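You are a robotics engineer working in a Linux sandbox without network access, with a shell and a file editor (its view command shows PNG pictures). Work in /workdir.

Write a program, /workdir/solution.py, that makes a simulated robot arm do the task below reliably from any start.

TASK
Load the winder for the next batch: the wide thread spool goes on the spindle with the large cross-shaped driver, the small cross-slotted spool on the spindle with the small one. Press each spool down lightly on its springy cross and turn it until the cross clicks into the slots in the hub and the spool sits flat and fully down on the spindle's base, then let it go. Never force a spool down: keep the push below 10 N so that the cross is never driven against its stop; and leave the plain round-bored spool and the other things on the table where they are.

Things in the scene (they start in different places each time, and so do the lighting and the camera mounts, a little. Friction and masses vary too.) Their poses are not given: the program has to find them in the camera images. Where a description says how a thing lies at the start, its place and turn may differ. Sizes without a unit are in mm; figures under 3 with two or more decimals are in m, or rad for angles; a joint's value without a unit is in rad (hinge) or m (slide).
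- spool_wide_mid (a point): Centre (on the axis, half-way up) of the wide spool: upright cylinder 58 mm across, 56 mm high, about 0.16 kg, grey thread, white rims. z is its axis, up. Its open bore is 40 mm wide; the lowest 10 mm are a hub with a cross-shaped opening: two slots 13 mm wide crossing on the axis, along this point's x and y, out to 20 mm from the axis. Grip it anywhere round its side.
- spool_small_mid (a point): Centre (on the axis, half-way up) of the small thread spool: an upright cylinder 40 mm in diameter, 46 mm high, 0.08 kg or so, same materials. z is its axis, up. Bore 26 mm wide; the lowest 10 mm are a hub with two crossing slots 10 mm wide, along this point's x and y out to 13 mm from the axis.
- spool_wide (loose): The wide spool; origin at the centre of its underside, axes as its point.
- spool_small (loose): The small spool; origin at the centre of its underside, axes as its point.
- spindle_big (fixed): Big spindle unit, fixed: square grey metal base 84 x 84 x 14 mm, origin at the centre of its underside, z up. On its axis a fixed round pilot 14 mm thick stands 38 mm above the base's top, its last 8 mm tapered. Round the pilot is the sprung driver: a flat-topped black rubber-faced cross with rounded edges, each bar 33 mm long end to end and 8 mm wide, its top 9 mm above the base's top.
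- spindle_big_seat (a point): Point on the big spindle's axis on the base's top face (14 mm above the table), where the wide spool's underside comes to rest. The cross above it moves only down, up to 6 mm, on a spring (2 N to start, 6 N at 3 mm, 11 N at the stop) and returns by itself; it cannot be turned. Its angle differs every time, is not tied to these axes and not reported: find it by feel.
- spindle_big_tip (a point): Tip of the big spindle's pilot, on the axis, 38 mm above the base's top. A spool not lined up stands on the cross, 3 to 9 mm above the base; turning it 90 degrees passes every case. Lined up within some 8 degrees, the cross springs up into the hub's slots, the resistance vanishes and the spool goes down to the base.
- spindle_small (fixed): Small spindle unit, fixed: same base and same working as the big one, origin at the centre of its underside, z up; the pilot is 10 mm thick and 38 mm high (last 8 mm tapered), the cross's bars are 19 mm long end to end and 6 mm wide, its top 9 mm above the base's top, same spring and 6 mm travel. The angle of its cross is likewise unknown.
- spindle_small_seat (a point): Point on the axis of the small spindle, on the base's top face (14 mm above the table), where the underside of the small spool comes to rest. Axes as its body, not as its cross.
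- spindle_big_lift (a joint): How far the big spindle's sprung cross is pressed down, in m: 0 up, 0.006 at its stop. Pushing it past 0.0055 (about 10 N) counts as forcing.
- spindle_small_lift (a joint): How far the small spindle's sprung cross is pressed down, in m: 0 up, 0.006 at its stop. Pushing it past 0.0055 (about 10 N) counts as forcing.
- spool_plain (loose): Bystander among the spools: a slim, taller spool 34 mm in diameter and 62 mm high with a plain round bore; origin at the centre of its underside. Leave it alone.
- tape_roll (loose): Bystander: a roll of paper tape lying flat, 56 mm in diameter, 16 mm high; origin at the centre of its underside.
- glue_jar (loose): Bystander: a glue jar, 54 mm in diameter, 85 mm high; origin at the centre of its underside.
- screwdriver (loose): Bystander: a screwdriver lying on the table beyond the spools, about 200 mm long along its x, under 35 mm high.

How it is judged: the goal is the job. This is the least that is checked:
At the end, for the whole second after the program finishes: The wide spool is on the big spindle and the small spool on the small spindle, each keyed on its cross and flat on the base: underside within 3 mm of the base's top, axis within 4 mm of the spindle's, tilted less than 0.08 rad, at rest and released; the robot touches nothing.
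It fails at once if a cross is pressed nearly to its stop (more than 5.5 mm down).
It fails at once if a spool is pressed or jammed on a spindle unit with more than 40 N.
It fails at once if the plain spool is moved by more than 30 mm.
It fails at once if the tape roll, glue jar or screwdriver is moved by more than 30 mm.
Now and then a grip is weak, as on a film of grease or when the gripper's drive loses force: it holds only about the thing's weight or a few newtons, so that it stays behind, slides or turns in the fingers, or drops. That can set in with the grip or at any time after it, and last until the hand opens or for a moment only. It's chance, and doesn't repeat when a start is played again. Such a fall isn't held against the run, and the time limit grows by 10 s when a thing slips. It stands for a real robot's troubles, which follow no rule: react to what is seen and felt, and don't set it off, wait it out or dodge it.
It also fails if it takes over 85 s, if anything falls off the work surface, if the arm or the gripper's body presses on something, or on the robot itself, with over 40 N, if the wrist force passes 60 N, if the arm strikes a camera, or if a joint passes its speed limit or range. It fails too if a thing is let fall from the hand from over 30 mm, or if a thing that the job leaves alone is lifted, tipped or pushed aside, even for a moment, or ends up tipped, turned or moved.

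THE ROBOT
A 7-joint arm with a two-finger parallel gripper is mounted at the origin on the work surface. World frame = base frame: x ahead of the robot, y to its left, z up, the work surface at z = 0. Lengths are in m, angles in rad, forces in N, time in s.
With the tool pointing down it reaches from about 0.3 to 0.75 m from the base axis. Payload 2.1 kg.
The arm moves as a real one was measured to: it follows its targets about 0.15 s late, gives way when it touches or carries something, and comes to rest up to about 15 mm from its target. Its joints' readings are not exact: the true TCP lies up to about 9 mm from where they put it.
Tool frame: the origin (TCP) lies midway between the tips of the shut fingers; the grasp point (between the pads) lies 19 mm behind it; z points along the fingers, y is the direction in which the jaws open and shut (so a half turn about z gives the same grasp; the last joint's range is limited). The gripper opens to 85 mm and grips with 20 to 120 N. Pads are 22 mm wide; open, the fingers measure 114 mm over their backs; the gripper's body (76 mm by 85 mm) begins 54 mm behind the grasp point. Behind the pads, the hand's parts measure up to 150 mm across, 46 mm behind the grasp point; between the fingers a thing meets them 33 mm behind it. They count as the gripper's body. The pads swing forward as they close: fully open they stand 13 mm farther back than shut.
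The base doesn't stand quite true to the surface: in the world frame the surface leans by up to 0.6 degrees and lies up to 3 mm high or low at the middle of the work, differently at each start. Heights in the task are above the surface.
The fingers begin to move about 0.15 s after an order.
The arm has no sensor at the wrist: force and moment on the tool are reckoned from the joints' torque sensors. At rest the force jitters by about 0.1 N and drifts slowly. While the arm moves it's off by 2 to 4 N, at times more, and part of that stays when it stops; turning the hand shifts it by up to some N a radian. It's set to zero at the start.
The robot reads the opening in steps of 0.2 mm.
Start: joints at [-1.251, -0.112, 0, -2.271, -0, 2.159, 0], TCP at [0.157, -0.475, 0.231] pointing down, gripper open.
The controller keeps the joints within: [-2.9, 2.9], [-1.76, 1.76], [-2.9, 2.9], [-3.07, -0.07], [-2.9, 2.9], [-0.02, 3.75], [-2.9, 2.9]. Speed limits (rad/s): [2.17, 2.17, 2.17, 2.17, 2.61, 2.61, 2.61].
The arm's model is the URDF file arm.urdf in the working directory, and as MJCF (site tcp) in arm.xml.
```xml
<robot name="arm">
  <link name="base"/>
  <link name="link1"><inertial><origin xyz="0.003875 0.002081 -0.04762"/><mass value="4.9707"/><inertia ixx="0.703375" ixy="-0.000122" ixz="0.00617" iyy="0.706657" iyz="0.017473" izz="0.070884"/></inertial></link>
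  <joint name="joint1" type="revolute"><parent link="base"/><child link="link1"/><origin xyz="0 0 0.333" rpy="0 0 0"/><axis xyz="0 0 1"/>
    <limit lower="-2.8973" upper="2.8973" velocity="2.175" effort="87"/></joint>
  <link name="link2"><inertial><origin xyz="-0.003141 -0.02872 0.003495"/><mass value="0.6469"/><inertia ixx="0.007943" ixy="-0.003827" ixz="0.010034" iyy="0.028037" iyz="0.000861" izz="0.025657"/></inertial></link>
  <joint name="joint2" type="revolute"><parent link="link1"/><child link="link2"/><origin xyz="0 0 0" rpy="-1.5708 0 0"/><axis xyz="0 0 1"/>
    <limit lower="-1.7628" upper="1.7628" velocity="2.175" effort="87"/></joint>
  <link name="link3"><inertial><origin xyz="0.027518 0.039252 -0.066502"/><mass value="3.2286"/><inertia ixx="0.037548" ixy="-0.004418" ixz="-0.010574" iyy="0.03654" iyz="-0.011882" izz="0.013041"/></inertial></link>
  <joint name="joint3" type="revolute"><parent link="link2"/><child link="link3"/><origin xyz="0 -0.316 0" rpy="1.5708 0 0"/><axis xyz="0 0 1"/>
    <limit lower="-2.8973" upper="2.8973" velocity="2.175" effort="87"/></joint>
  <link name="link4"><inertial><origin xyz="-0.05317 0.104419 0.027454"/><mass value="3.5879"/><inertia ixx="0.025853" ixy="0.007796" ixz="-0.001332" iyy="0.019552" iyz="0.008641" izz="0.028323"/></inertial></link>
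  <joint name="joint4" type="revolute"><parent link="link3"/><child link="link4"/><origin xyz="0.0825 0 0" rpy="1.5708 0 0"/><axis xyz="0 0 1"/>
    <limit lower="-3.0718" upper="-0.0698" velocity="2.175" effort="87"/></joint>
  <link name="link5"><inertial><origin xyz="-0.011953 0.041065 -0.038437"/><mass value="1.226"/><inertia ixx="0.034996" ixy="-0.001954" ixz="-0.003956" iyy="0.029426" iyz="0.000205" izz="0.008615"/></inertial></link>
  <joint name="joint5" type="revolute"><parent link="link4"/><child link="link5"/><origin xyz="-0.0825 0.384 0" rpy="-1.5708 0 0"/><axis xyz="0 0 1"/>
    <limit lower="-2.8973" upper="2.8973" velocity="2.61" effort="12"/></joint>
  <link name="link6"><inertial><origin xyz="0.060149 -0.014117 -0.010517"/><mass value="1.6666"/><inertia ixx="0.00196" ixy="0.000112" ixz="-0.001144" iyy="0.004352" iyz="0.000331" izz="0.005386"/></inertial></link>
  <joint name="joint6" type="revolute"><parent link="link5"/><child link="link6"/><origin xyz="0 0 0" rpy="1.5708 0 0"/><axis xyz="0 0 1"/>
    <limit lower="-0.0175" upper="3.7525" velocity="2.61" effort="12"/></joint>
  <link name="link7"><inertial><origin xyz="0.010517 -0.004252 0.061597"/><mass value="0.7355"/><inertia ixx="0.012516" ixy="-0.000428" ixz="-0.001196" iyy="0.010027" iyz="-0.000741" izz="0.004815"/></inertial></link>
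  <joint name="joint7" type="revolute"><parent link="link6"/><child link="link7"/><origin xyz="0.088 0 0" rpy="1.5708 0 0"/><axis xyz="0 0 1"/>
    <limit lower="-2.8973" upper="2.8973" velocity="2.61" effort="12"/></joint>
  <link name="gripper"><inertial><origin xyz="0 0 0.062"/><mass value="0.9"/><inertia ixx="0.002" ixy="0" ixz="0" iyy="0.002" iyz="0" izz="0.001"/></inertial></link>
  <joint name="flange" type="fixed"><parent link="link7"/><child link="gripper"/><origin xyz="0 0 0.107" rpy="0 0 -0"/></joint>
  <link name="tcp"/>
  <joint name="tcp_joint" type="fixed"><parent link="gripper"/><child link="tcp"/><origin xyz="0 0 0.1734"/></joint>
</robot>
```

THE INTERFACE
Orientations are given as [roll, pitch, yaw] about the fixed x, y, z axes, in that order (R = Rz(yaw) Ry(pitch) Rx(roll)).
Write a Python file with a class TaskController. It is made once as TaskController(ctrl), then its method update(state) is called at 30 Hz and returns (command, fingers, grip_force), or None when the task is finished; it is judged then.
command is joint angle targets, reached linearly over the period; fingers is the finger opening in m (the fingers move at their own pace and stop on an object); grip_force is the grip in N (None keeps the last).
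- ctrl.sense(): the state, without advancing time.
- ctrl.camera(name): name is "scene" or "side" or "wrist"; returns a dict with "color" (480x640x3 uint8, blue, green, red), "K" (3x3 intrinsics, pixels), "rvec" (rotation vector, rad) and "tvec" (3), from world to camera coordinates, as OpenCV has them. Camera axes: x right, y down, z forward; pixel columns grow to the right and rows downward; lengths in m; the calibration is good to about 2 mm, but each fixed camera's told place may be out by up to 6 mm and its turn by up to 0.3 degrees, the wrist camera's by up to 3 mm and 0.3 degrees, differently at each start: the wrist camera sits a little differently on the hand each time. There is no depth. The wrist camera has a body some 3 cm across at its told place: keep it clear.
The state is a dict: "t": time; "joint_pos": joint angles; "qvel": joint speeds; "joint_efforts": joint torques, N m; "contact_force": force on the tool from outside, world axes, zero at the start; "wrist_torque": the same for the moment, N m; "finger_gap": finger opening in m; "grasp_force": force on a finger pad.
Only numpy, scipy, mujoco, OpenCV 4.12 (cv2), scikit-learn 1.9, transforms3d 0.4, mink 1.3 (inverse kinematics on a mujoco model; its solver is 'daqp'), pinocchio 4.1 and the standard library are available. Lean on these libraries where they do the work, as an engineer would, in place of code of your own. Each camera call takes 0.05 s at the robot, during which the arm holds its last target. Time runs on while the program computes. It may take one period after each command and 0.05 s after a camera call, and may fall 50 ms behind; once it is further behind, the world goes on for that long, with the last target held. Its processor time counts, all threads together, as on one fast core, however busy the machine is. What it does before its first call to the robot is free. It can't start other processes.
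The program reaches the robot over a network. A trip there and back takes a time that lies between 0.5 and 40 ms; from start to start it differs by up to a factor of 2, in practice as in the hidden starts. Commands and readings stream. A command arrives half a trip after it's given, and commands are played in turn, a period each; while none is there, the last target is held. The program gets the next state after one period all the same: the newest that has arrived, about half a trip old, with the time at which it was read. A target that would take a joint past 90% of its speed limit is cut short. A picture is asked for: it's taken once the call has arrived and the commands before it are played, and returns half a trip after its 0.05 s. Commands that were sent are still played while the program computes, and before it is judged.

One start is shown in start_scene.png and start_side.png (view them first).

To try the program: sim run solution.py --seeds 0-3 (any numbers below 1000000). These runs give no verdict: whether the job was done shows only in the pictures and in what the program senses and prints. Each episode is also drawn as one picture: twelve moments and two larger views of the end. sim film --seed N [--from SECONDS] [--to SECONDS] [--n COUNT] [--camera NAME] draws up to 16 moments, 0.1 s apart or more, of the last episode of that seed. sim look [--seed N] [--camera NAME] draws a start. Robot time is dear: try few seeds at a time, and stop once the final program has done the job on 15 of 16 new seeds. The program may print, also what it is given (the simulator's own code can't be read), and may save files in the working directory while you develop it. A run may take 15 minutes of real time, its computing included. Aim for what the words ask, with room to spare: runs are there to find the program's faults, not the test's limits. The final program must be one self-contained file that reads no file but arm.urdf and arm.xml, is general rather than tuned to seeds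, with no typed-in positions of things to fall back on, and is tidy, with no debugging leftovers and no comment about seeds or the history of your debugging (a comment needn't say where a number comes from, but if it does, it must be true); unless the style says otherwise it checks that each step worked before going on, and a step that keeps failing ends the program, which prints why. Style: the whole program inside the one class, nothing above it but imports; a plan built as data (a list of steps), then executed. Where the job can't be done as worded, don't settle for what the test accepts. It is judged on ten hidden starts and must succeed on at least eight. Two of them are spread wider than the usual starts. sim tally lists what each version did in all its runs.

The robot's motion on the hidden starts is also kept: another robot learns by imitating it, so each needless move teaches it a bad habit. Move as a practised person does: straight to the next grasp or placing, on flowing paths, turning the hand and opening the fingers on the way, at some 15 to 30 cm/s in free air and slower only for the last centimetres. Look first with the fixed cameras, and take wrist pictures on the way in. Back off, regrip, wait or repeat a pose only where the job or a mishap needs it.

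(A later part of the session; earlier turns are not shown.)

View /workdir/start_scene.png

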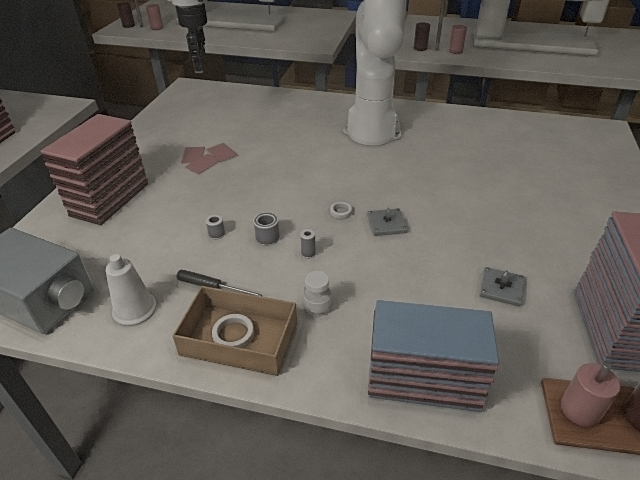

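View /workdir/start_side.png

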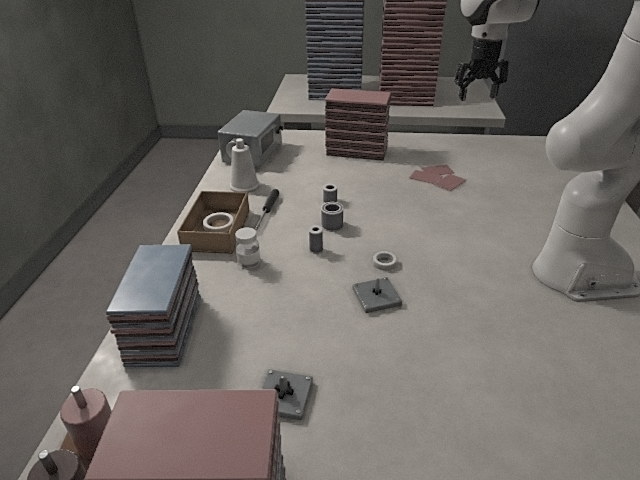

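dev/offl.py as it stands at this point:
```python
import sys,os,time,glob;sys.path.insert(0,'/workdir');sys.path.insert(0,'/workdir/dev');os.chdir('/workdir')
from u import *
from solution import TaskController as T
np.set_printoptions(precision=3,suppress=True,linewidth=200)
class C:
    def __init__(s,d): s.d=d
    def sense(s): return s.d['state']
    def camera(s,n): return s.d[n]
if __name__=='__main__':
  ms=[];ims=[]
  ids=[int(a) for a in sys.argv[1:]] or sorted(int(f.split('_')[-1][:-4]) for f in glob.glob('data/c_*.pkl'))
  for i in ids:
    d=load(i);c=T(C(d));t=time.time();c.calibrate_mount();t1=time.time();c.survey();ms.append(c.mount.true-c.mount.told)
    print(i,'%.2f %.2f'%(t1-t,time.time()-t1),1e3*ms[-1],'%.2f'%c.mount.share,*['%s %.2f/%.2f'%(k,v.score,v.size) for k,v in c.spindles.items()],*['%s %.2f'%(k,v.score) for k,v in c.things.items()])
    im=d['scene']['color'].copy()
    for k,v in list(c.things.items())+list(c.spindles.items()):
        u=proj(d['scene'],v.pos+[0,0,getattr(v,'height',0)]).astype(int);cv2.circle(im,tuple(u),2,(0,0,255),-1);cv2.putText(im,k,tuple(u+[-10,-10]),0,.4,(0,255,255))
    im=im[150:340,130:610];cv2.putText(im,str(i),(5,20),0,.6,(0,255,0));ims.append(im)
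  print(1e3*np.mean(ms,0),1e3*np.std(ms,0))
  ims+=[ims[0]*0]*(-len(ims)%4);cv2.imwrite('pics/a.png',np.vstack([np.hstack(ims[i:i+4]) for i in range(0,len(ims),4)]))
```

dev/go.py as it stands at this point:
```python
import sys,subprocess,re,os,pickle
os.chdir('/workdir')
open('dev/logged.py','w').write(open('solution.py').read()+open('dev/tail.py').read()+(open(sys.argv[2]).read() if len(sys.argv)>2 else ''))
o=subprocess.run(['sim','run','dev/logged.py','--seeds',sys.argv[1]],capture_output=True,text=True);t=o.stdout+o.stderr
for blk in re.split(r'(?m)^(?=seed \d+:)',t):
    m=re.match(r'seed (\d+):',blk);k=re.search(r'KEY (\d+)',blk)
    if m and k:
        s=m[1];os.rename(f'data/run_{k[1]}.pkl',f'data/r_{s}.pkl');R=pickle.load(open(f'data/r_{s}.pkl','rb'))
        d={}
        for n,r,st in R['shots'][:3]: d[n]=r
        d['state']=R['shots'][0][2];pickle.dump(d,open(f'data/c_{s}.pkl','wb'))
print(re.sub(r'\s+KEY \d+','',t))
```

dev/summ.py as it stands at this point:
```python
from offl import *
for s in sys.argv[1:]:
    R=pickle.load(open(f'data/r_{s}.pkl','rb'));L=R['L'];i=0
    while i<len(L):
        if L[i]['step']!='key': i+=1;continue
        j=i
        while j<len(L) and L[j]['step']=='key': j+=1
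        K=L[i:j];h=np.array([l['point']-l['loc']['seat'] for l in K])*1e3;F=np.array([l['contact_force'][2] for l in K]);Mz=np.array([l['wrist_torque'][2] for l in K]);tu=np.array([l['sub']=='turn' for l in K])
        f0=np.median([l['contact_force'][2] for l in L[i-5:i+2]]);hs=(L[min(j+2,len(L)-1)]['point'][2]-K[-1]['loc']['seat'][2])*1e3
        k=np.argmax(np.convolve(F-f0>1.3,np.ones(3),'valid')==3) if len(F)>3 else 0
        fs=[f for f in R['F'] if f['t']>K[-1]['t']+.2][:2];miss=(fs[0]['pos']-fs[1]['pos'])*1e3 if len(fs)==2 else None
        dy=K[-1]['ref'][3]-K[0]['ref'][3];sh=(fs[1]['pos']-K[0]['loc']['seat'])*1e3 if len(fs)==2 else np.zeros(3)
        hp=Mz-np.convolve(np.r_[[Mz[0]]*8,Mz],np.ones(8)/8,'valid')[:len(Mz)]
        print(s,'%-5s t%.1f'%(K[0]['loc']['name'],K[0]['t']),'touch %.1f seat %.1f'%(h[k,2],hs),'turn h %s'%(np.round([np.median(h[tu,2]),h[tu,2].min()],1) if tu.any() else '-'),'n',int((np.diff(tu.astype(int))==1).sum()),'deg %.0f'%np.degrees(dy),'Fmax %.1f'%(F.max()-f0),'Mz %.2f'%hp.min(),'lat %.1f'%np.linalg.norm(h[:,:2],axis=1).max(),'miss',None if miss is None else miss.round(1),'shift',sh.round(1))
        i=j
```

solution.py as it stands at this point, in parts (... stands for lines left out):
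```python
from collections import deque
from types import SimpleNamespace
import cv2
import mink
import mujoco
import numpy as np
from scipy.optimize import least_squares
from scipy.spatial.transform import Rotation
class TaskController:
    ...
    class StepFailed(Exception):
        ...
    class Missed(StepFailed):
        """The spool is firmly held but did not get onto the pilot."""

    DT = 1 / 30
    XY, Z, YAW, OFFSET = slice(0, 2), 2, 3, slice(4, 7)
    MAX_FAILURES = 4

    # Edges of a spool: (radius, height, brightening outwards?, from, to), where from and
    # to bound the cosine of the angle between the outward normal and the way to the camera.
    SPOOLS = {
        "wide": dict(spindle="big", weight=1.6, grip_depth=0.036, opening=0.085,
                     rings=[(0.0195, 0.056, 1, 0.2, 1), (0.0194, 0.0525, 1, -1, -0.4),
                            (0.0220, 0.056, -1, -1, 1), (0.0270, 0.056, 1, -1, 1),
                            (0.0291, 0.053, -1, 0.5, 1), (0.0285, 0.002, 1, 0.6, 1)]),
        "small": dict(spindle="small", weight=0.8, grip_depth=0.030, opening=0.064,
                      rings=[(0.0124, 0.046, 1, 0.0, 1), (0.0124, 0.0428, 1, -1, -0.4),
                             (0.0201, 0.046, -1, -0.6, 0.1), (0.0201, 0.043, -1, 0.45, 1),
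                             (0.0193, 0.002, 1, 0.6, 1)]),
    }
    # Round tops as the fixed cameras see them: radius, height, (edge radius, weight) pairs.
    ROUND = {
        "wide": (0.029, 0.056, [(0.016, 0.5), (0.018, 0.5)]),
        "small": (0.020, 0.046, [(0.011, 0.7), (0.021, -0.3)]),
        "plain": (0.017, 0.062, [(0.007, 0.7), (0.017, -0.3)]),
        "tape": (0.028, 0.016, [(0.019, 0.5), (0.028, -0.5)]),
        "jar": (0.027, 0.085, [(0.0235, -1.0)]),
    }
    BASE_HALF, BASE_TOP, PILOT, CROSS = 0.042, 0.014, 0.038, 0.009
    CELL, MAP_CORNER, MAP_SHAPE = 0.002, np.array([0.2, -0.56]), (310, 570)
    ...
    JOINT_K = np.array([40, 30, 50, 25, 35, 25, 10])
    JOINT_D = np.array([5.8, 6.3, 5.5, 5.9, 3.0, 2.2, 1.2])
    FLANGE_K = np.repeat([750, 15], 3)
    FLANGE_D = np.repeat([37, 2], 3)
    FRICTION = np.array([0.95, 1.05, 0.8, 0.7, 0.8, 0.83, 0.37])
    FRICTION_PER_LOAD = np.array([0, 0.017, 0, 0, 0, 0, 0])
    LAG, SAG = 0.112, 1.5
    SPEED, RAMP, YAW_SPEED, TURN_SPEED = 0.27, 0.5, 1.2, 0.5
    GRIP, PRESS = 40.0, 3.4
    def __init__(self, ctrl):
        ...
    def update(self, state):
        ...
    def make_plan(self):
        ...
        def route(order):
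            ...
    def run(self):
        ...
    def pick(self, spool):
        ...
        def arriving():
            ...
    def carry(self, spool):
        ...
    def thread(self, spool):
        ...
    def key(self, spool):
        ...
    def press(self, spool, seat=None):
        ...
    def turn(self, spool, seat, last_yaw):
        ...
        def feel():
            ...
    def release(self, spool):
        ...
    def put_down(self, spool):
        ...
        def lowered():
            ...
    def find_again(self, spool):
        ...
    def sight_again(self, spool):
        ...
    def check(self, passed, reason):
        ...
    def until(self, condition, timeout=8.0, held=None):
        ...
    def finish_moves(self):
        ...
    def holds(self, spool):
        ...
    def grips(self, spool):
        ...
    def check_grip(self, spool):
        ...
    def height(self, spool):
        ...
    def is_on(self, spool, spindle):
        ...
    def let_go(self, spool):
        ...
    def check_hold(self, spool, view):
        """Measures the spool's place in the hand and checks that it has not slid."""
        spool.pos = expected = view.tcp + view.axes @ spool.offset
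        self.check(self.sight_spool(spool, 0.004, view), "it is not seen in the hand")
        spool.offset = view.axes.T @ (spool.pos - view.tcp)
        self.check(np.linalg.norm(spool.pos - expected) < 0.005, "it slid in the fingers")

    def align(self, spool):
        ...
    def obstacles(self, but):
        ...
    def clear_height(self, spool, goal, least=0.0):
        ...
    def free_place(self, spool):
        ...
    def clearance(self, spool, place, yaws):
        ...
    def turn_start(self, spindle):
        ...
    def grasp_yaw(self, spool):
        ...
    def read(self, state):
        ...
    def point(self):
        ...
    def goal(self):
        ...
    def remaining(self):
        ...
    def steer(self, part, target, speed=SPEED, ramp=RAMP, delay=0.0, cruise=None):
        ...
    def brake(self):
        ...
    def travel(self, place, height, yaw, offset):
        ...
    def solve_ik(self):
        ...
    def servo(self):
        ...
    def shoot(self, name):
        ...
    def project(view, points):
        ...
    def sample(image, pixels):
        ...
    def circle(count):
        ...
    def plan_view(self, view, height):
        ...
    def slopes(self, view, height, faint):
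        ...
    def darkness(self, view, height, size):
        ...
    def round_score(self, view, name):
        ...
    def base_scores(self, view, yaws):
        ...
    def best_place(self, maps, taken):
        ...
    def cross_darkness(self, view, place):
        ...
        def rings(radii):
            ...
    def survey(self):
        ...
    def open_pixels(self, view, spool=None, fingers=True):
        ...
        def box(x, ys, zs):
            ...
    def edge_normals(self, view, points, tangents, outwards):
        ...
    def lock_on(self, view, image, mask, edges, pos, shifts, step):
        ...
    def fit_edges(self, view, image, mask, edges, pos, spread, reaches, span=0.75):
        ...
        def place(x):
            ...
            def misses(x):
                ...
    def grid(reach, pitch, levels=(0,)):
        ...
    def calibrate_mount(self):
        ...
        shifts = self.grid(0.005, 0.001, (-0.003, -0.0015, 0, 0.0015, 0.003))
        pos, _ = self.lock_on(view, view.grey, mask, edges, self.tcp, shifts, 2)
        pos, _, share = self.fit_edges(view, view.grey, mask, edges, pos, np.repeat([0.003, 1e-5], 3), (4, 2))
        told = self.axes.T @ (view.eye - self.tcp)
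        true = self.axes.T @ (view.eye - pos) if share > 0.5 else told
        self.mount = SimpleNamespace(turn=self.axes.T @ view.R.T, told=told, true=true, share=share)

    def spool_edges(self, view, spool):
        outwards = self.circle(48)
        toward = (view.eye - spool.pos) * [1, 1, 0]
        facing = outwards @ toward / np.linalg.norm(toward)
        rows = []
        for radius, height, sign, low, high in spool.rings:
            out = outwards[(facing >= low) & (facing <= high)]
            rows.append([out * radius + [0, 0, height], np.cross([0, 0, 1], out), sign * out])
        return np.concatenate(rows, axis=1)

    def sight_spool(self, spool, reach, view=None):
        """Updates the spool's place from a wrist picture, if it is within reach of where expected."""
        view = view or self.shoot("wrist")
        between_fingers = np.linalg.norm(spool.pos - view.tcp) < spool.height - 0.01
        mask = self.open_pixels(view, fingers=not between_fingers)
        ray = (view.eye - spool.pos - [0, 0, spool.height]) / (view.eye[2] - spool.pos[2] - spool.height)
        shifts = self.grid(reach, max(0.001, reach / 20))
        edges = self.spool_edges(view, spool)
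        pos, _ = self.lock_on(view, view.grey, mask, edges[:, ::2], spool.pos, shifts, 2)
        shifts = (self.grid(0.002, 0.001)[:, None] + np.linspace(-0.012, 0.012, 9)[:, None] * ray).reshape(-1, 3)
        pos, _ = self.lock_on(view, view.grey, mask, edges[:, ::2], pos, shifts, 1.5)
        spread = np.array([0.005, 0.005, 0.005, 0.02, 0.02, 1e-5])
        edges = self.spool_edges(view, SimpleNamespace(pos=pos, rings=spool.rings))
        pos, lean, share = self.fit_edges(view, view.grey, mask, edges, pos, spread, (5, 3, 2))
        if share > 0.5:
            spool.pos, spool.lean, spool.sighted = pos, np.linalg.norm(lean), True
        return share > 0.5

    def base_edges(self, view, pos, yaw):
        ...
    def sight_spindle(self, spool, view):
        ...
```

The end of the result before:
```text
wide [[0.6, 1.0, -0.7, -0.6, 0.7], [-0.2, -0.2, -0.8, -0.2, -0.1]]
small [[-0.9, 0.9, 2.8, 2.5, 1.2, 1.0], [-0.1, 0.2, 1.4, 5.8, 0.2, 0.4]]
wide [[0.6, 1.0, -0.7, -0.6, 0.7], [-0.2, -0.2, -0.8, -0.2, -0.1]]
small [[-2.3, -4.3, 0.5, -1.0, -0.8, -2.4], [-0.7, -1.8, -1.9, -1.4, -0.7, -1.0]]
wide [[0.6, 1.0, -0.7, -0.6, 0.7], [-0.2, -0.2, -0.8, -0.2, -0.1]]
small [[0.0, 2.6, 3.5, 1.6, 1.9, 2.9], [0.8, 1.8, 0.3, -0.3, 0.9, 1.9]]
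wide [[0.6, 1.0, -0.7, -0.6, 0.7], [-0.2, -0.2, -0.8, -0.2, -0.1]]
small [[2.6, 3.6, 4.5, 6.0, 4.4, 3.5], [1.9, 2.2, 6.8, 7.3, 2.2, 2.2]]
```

```bash
cd /workdir; cat > dev/ih.py <<'E'
from offl import *
from types import SimpleNamespace as NS
def ev(name,rings,ids):
  print(name)
  for s in ids:
    R=pickle.load(open(f'data/r_{s}.pkl','rb'));c=T(C(load(s)));c.calibrate_mount();L=R['L'];row=[]
    for f in R['F']:
        l=[l for l in L if l['t']<f['t']-.01]
        if f['who']!='sight_spool' or l[-1]['loc']['name']!=name or l[-1]['step'] not in('carry','thread','key'): continue
        c.ctrl=C({'wrist':R['shots'][f['k']][1],'state':R['shots'][f['k']][2]});v=c.shoot('wrist');sp=NS(pos=f['pos'],rings=rings,height=T.ROUND[name][1]);c.sight_spool(sp,.004,v);o=1e3*v.axes.T@(sp.pos-v.tcp);row.append('%.1f/%.1f'%(o[0],o[2]))
    print(' ',s,*row)
r=T.SPOOLS['small']['rings'];ids=sys.argv[1:]
ev('small',r,ids);ev('small',[r[0]]+r[2:],ids);ev('small',[r[0],(.0201,.046,-1,-1,.1)]+r[3:],ids)
E
python dev/ih.py 0 1 2 3 5 6
```

```text
small
  0 -0.1/16.1 -0.0/16.3 -0.0/16.3 -0.1/16.2 -0.2/16.0
  1 -1.5/17.0 -1.6/16.9 -1.5/17.0 -1.5/16.9 -1.4/17.2
  2 -1.4/16.5 -1.4/17.4 -1.5/17.3 -1.5/17.5 -1.2/17.6
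  3 0.9/21.7 -0.1/15.5 -0.5/15.0 -0.0/15.3 0.0/15.4 0.3/15.6
  5 -0.4/16.9 -0.3/16.9 -0.1/17.0 -0.2/16.8 -0.1/17.0
  6 -1.0/17.6 -1.1/17.1 -1.1/17.0 -1.1/17.0 -0.9/17.3
small
  0 0.4/18.0 0.5/17.9 0.4/17.6 0.6/18.5 0.5/17.8
  1 -0.8/19.7 -0.8/19.8 -0.9/19.6 -0.6/20.5 -0.4/20.5
  2 -0.9/18.2 0.0/22.0 0.4/23.1 -0.0/22.0 -0.4/20.4
  3 2.4/26.6 0.8/18.5 0.4/18.1 0.6/17.3 1.2/19.5 1.0/18.0
  5 0.3/19.3 0.3/19.1 0.4/19.3 0.6/19.7 0.7/19.9
  6 -0.5/19.7 -0.4/19.4 -0.3/19.6 -0.4/19.3 -0.3/19.0
small
  0 0.7/19.0 0.7/18.6 0.7/18.8 0.6/18.6 -0.0/16.6
  1 -1.1/18.7 -1.2/18.3 -1.2/18.5 -1.1/18.5 -1.0/18.7
  2 -0.7/18.6 -1.0/18.6 -1.3/17.8 -1.4/17.8 -1.2/17.6
  3 0.9/21.8 -0.1/15.5 0.3/17.8 1.0/18.4 0.3/16.5 0.8/17.3
  5 0.4/19.7 0.4/19.7 0.6/20.0 0.4/19.2 0.5/19.0
  6 -0.6/19.4 -0.7/18.6 -0.7/18.2 -0.7/18.2 0.4/21.8
```

```bash
cd /workdir; python - <<'E'
exec(open('dev/ed.py').read())
between('        "wide": dict(spindle','    # Round tops','''        "wide": dict(spindle="big", weight=1.6, grip_depth=0.036, opening=0.085,
                     rings=[(0.0195, 0.056, 1, 0.2, 1), (0.0220, 0.056, -1, -1, 1), (0.0270, 0.056, 1, -1, 1),
                            (0.0291, 0.053, -1, 0.5, 1), (0.0285, 0.002, 1, 0.6, 1)],
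                     close_rings=[(0.0194, 0.0525, 1, -1, -0.4)]),
        "small": dict(spindle="small", weight=0.8, grip_depth=0.030, opening=0.064,
                      rings=[(0.0124, 0.046, 1, 0.0, 1), (0.0201, 0.046, -1, -0.6, 0.1),
                             (0.0201, 0.043, -1, 0.45, 1), (0.0193, 0.002, 1, 0.6, 1)],
                      close_rings=[(0.0124, 0.0431, 1, -1, -0.4)]),
    }
''')
rep("to bound the cosine of the angle between the outward normal and the way to the camera.","to bound the cosine of the angle between the outward normal and the way to the camera.\n    # Close rings can be made out only when the spool is between the fingers.")
rep("def spool_edges(self, view, spool):","def spool_edges(self, view, pos, rings):")
rep("toward = (view.eye - spool.pos) * [1, 1, 0]","toward = (view.eye - pos) * [1, 1, 0]")
rep("in spool.rings:","in rings:")
rep("        edges = self.spool_edges(view, spool)\n","        rings = spool.rings + (spool.close_rings if between_fingers else [])\n        edges = self.spool_edges(view, spool.pos, rings)\n")
rep("SimpleNamespace(pos=pos, rings=spool.rings))","pos, rings)")
rep('''expected) < 0.005, "it slid''','''expected) < 0.006, "it slid''')
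save()
E
python dev/go.py 7-14 | grep -v drawn; python dev/summ.py 7 8 9 10 11 12 13 14
```

```text
seed 7: ran (23.6 s, 0.47 s of it while the program computed)
  peaks (forces smoothed over 0.04 s; joint_speed as a share of its limit): {'wrist_N': 5.27, 'joint_speed': 0.4}
  printed:
    key, wide spool: the grip is fading
    Both spools are keyed and seated.
seed 8: ran (22.23 s, 0.45 s of it while the program computed)
  peaks (forces smoothed over 0.04 s; joint_speed as a share of its limit): {'wrist_N': 4.88, 'joint_speed': 0.26}
  printed:
    Both spools are keyed and seated.
seed 9: ran (29.32 s, 0.44 s of it while the program computed)
  peaks (forces smoothed over 0.04 s; joint_speed as a share of its limit): {'wrist_N': 6.3, 'joint_speed': 0.49}
  printed:
    key, wide spool: no click in more than a quarter turn
    Both spools are keyed and seated.
seed 10: ran (26.82 s, 0.46 s of it while the program computed)
  peaks (forces smoothed over 0.04 s; joint_speed as a share of its limit): {'wrist_N': 5.88, 'joint_speed': 0.34}
  printed:
    carry, small spool: the grip is fading
    Both spools are keyed and seated.
seed 11: ran (23.07 s, 0.45 s of it while the program computed)
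  peaks (forces smoothed over 0.04 s; joint_speed as a share of its limit): {'wrist_N': 6.39, 'joint_speed': 0.28}
  printed:
    Both spools are keyed and seated.
seed 12: ran (28.02 s, 0.42 s of it while the program computed)
  peaks (forces smoothed over 0.04 s; joint_speed as a share of its limit): {'wrist_N': 5.9, 'joint_speed': 0.36}
  printed:
    carry, small spool: the grip is fading
    Both spools are keyed and seated.
seed 13: ran (22.87 s, 0.42 s of it while the program computed)
  peaks (forces smoothed over 0.04 s; joint_speed as a share of its limit): {'wrist_N': 5.35, 'joint_speed': 0.55}
  printed:
    Both spools are keyed and seated.
seed 14: ran (29.71 s, 0.45 s of it while the program computed)
  peaks (forces smoothed over 0.04 s; joint_speed as a share of its limit): {'wrist_N': 6.23, 'joint_speed': 0.41}
  printed:
    carry, wide spool: the grip is fading
    carry, small spool: the grip is fading
    Both spools are keyed and seated.
8 run

7 small t9.1 touch 13.1 seat 0.6 turn h - n 0 deg 0 Fmax 4.2 Mz -0.06 lat 0.5 miss [ 0.1 -0.8  0.4] shift [-0.3  0.4 -0.1]
7 wide  t18.1 touch 6.9 seat -1.5 turn h [5.6 4.9] n 1 deg 9 Fmax 2.7 Mz -0.08 lat 1.6 miss [-0.1 -0.4 -0.5] shift [-1.7  0.9 -0.7]
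7 wide  t20.9 touch 0.0 seat -0.2 turn h - n 0 deg 0 Fmax 2.1 Mz -0.03 lat 2.3 miss [-1.2  0.8 -0.6] shift [-0.  -0.2  0.4]
8 small t9.2 touch 8.2 seat 0.5 turn h [6.4 5.9] n 1 deg 9 Fmax 4.0 Mz -0.09 lat 1.4 miss [-0.3  0.2  1. ] shift [-0.4  0.  -0.3]
8 wide  t17.6 touch 9.5 seat 0.7 turn h [7.9 7.5] n 1 deg 27 Fmax 4.3 Mz -0.08 lat 1.7 miss [ 1.1  0.9 -0.2] shift [-0.4 -0.5  1.2]
9 small t8.5 touch 4.4 seat 1.2 turn h - n 0 deg 0 Fmax 5.6 Mz -0.10 lat 0.4 miss [ 0.4 -0.5  1.1] shift [-0.1  0.4  0.3]
9 wide  t17.4 touch 8.2 seat 7.2 turn h [7.3 6.1] n 1 deg 115 Fmax 4.7 Mz -0.20 lat 2.2 miss [ 2.7 -0.9  1. ] shift [-3.8  0.3  7.2]
9 wide  t25.1 touch 6.5 seat -0.4 turn h [5.9 5.2] n 1 deg 19 Fmax 2.9 Mz -0.16 lat 3.2 miss [-0.8  0.3  0.2] shift [-0.1 -0.7 -0.5]
10 wide  t9.9 touch 9.7 seat 1.1 turn h [8.1 7.7] n 1 deg 61 Fmax 5.0 Mz -0.25 lat 3.1 miss [ 0.6  0.6 -0.4] shift [-0.9  0.3  1.6]
10 small t23.3 touch 1.3 seat 1.3 turn h - n 0 deg 0 Fmax 7.7 Mz -0.14 lat 0.8 miss [-0.3 -0.7  0.8] shift [-0.3  0.5  0.2]
11 wide  t8.6 touch -0.7 seat -0.7 turn h - n 0 deg 0 Fmax 4.8 Mz -0.04 lat 0.5 miss [ 1.2 -0.4 -1. ] shift [-0.3  0.4  0.3]
11 small t17.7 touch 9.1 seat 0.5 turn h [7.7 7.1] n 1 deg 53 Fmax 5.4 Mz -0.08 lat 2.1 miss [-0.  -0.5 -0.3] shift [-1.4  0.1  1.4]
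12 small t9.8 touch 7.7 seat 0.4 turn h [5.9 5.6] n 1 deg 79 Fmax 7.2 Mz -0.25 lat 1.8 miss [ 1.   1.3 -0.7] shift [-1.4 -1.5  0.7]
12 wide  t22.5 touch 8.2 seat -0.5 turn h [6.6 6.3] n 1 deg 46 Fmax 4.6 Mz -0.21 lat 1.6 miss [ 2.2 -0.2 -1.5] shift [-1.6 -0.4  1.1]
13 wide  t9.3 touch 7.7 seat -0.9 turn h [6.2 6.1] n 1 deg 7 Fmax 5.0 Mz -0.10 lat 1.0 miss [ 0.8 -0.1  0. ] shift [-0.5  0.  -1. ]
13 small t19.4 touch 7.0 seat -0.6 turn h - n 0 deg 0 Fmax 5.0 Mz -0.16 lat 0.7 miss [-0.6  0.1 -0.1] shift [ 0.3  0.3 -0.5]
14 wide  t11.4 touch 9.7 seat 1.0 turn h [7.5 7.1] n 1 deg 111 Fmax 6.3 Mz -0.21 lat 2.2 miss [-0.1  0.3  0.7] shift [ 0.2 -1.6 -0.3]
14 small t26.0 touch 8.7 seat 0.6 turn h [6.7 5.8] n 1 deg 5 Fmax 3.7 Mz -0.12 lat 1.9 miss [-2.  -0.4 -0.7] shift [0.  0.3 0.9]
```

```bash
cd /workdir; python dev/show.py 9 15 29; cp pics/a.png pics/a9.png; python dev/show.py 14 2 17; ls pics | grep -E "_(9|14).png"; cp pics/film_*_14.png pics/f.png
```

View /workdir/pics/a9.png

View /workdir/pics/a.png

View /workdir/pics/f.png

```text
15.02 carry wide | 15.41 thread wide | 17.44 key wide | 22.27 put_down wide | 22.51 find_again wide | 22.71 pick wide | 25.04 carry wide | 25.07 key wide | 27.01 release wide | 27.51 finish_moves wide | 28.01  None | 
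15.02 sight_spool    [444.4 355.1  87.8] [-9. -2. -0.] 0.84 [-2.1  0.3 19.9]
15.05 sight_spindle  [453.7 422.1   9.8] [-1.  2. 27.] 0.95 [ -1.1 -67.2  98. ]
15.38 sight_spool    [451.3 416.9  86.4] [-11.  -1.  -0.] 0.86 [-2.1  0.3 20. ]
15.41 sight_spindle  [454.1 419.5  14.1] [-0.  1. -1.] 1.00 [ 0.6 -2.6 92.3]
16.61 sight_spool    [453.5 419.2  44.5] [-10.  -3.  -0.] 0.89 [-2.1  0.3 19.9]
16.64 sight_spindle  [452.8 419.4  14.3] [-0.  0.  1.] 1.00 [-2.8  0.1 50.1]
22.71 sight_spool    [451.8 418.8  22.5] [-21. -21.  -0.] 0.88 [-2.6 -0.2 19.4]
25.04 sight_spool    [449.1 419.7  21.5] [  1. -12.   0.] 0.88 [-2.5 -0.1 21.7]
25.07 sight_spindle  [452.6 419.7  14.3] [ 0. -0. -2.] 1.00 [ 1.  -0.3 28.9]
27.01 sight_spool    [451.8 419.5  13.6] [ 1. -7.  0.] 0.96 [-2.6 -0.1 21.9]
27.51 sight_spool    [451.7 419.3  14. ] [-6. -7. -0.] 0.96 [-3.2  0.2 24. ]
27.51 sight_spindle  [452.5 419.   13.8] [0. 1. 0.] 1.00 [-2.5  0.7 24.1]
2.01 pick wide | 3.88 carry wide | 4.11 put_down wide | 4.41 find_again wide | 4.54 pick wide | 5.24 carry wide | 9.28 thread wide | 11.42 key wide | 16.52 release wide | 
2.34 sight_spool    [ 548.8 -445.9    2.6] [-20.   7.  -0.] 0.97 [ 36.7  -1.9 119. ]
2.91 sight_spool    [ 548.6 -445.6    2.6] [-23.   9.   0.] 0.99 [-0.4 -2.5 82.3]
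4.54 sight_spool    [ 552.8 -447.3    3.4] [-28.   4.  -0.] 0.94 [ 4.7  1.7 30.6]
5.72 sight_spool    [ 555.  -448.7   19.8] [-28.   1.  -0.] 0.84 [ 0.4  1.  20.2]
8.88 sight_spool    [467.4 308.7  88.9] [-27.   2.  -0.] 0.85 [ 0.3  1.2 19.9]
8.92 sight_spindle  [465.9 377.9  10.1] [ -1.   2. -18.] 0.94 [ -7.9 -67.4  98.8]
9.25 sight_spool    [465.4 371.2  87.6] [-28.   2.  -0.] 0.88 [ 0.5  1.1 20. ]
9.28 sight_spindle  [466.1 377.3  12.7] [-1.  1. -2.] 1.00 [ 0.6 -5.1 94.9]
10.55 sight_spool    [465.5 377.5  43.4] [-26.   1.  -0.] 0.86 [ 0.5  1.  20.2]
10.58 sight_spindle  [465.5 377.8  12.8] [-0.  0. -2.] 0.95 [ 0.5  0.8 50.7]
16.52 sight_spool    [465.6 376.7  13.6] [  8. -26.  -0.] 0.84 [ 0.7  0.8 20.4]
17.02 sight_spool    [465.6 376.5  13.3] [ -8. -28.   0.] 0.90 [-0.1 -0.6 23.1]
17.02 sight_spindle  [465.7 376.2  12.5] [-1.  0. -2.] 0.95 [-0.4 -0.6 23.9]
film_30_14.png
film_30_9.png
```

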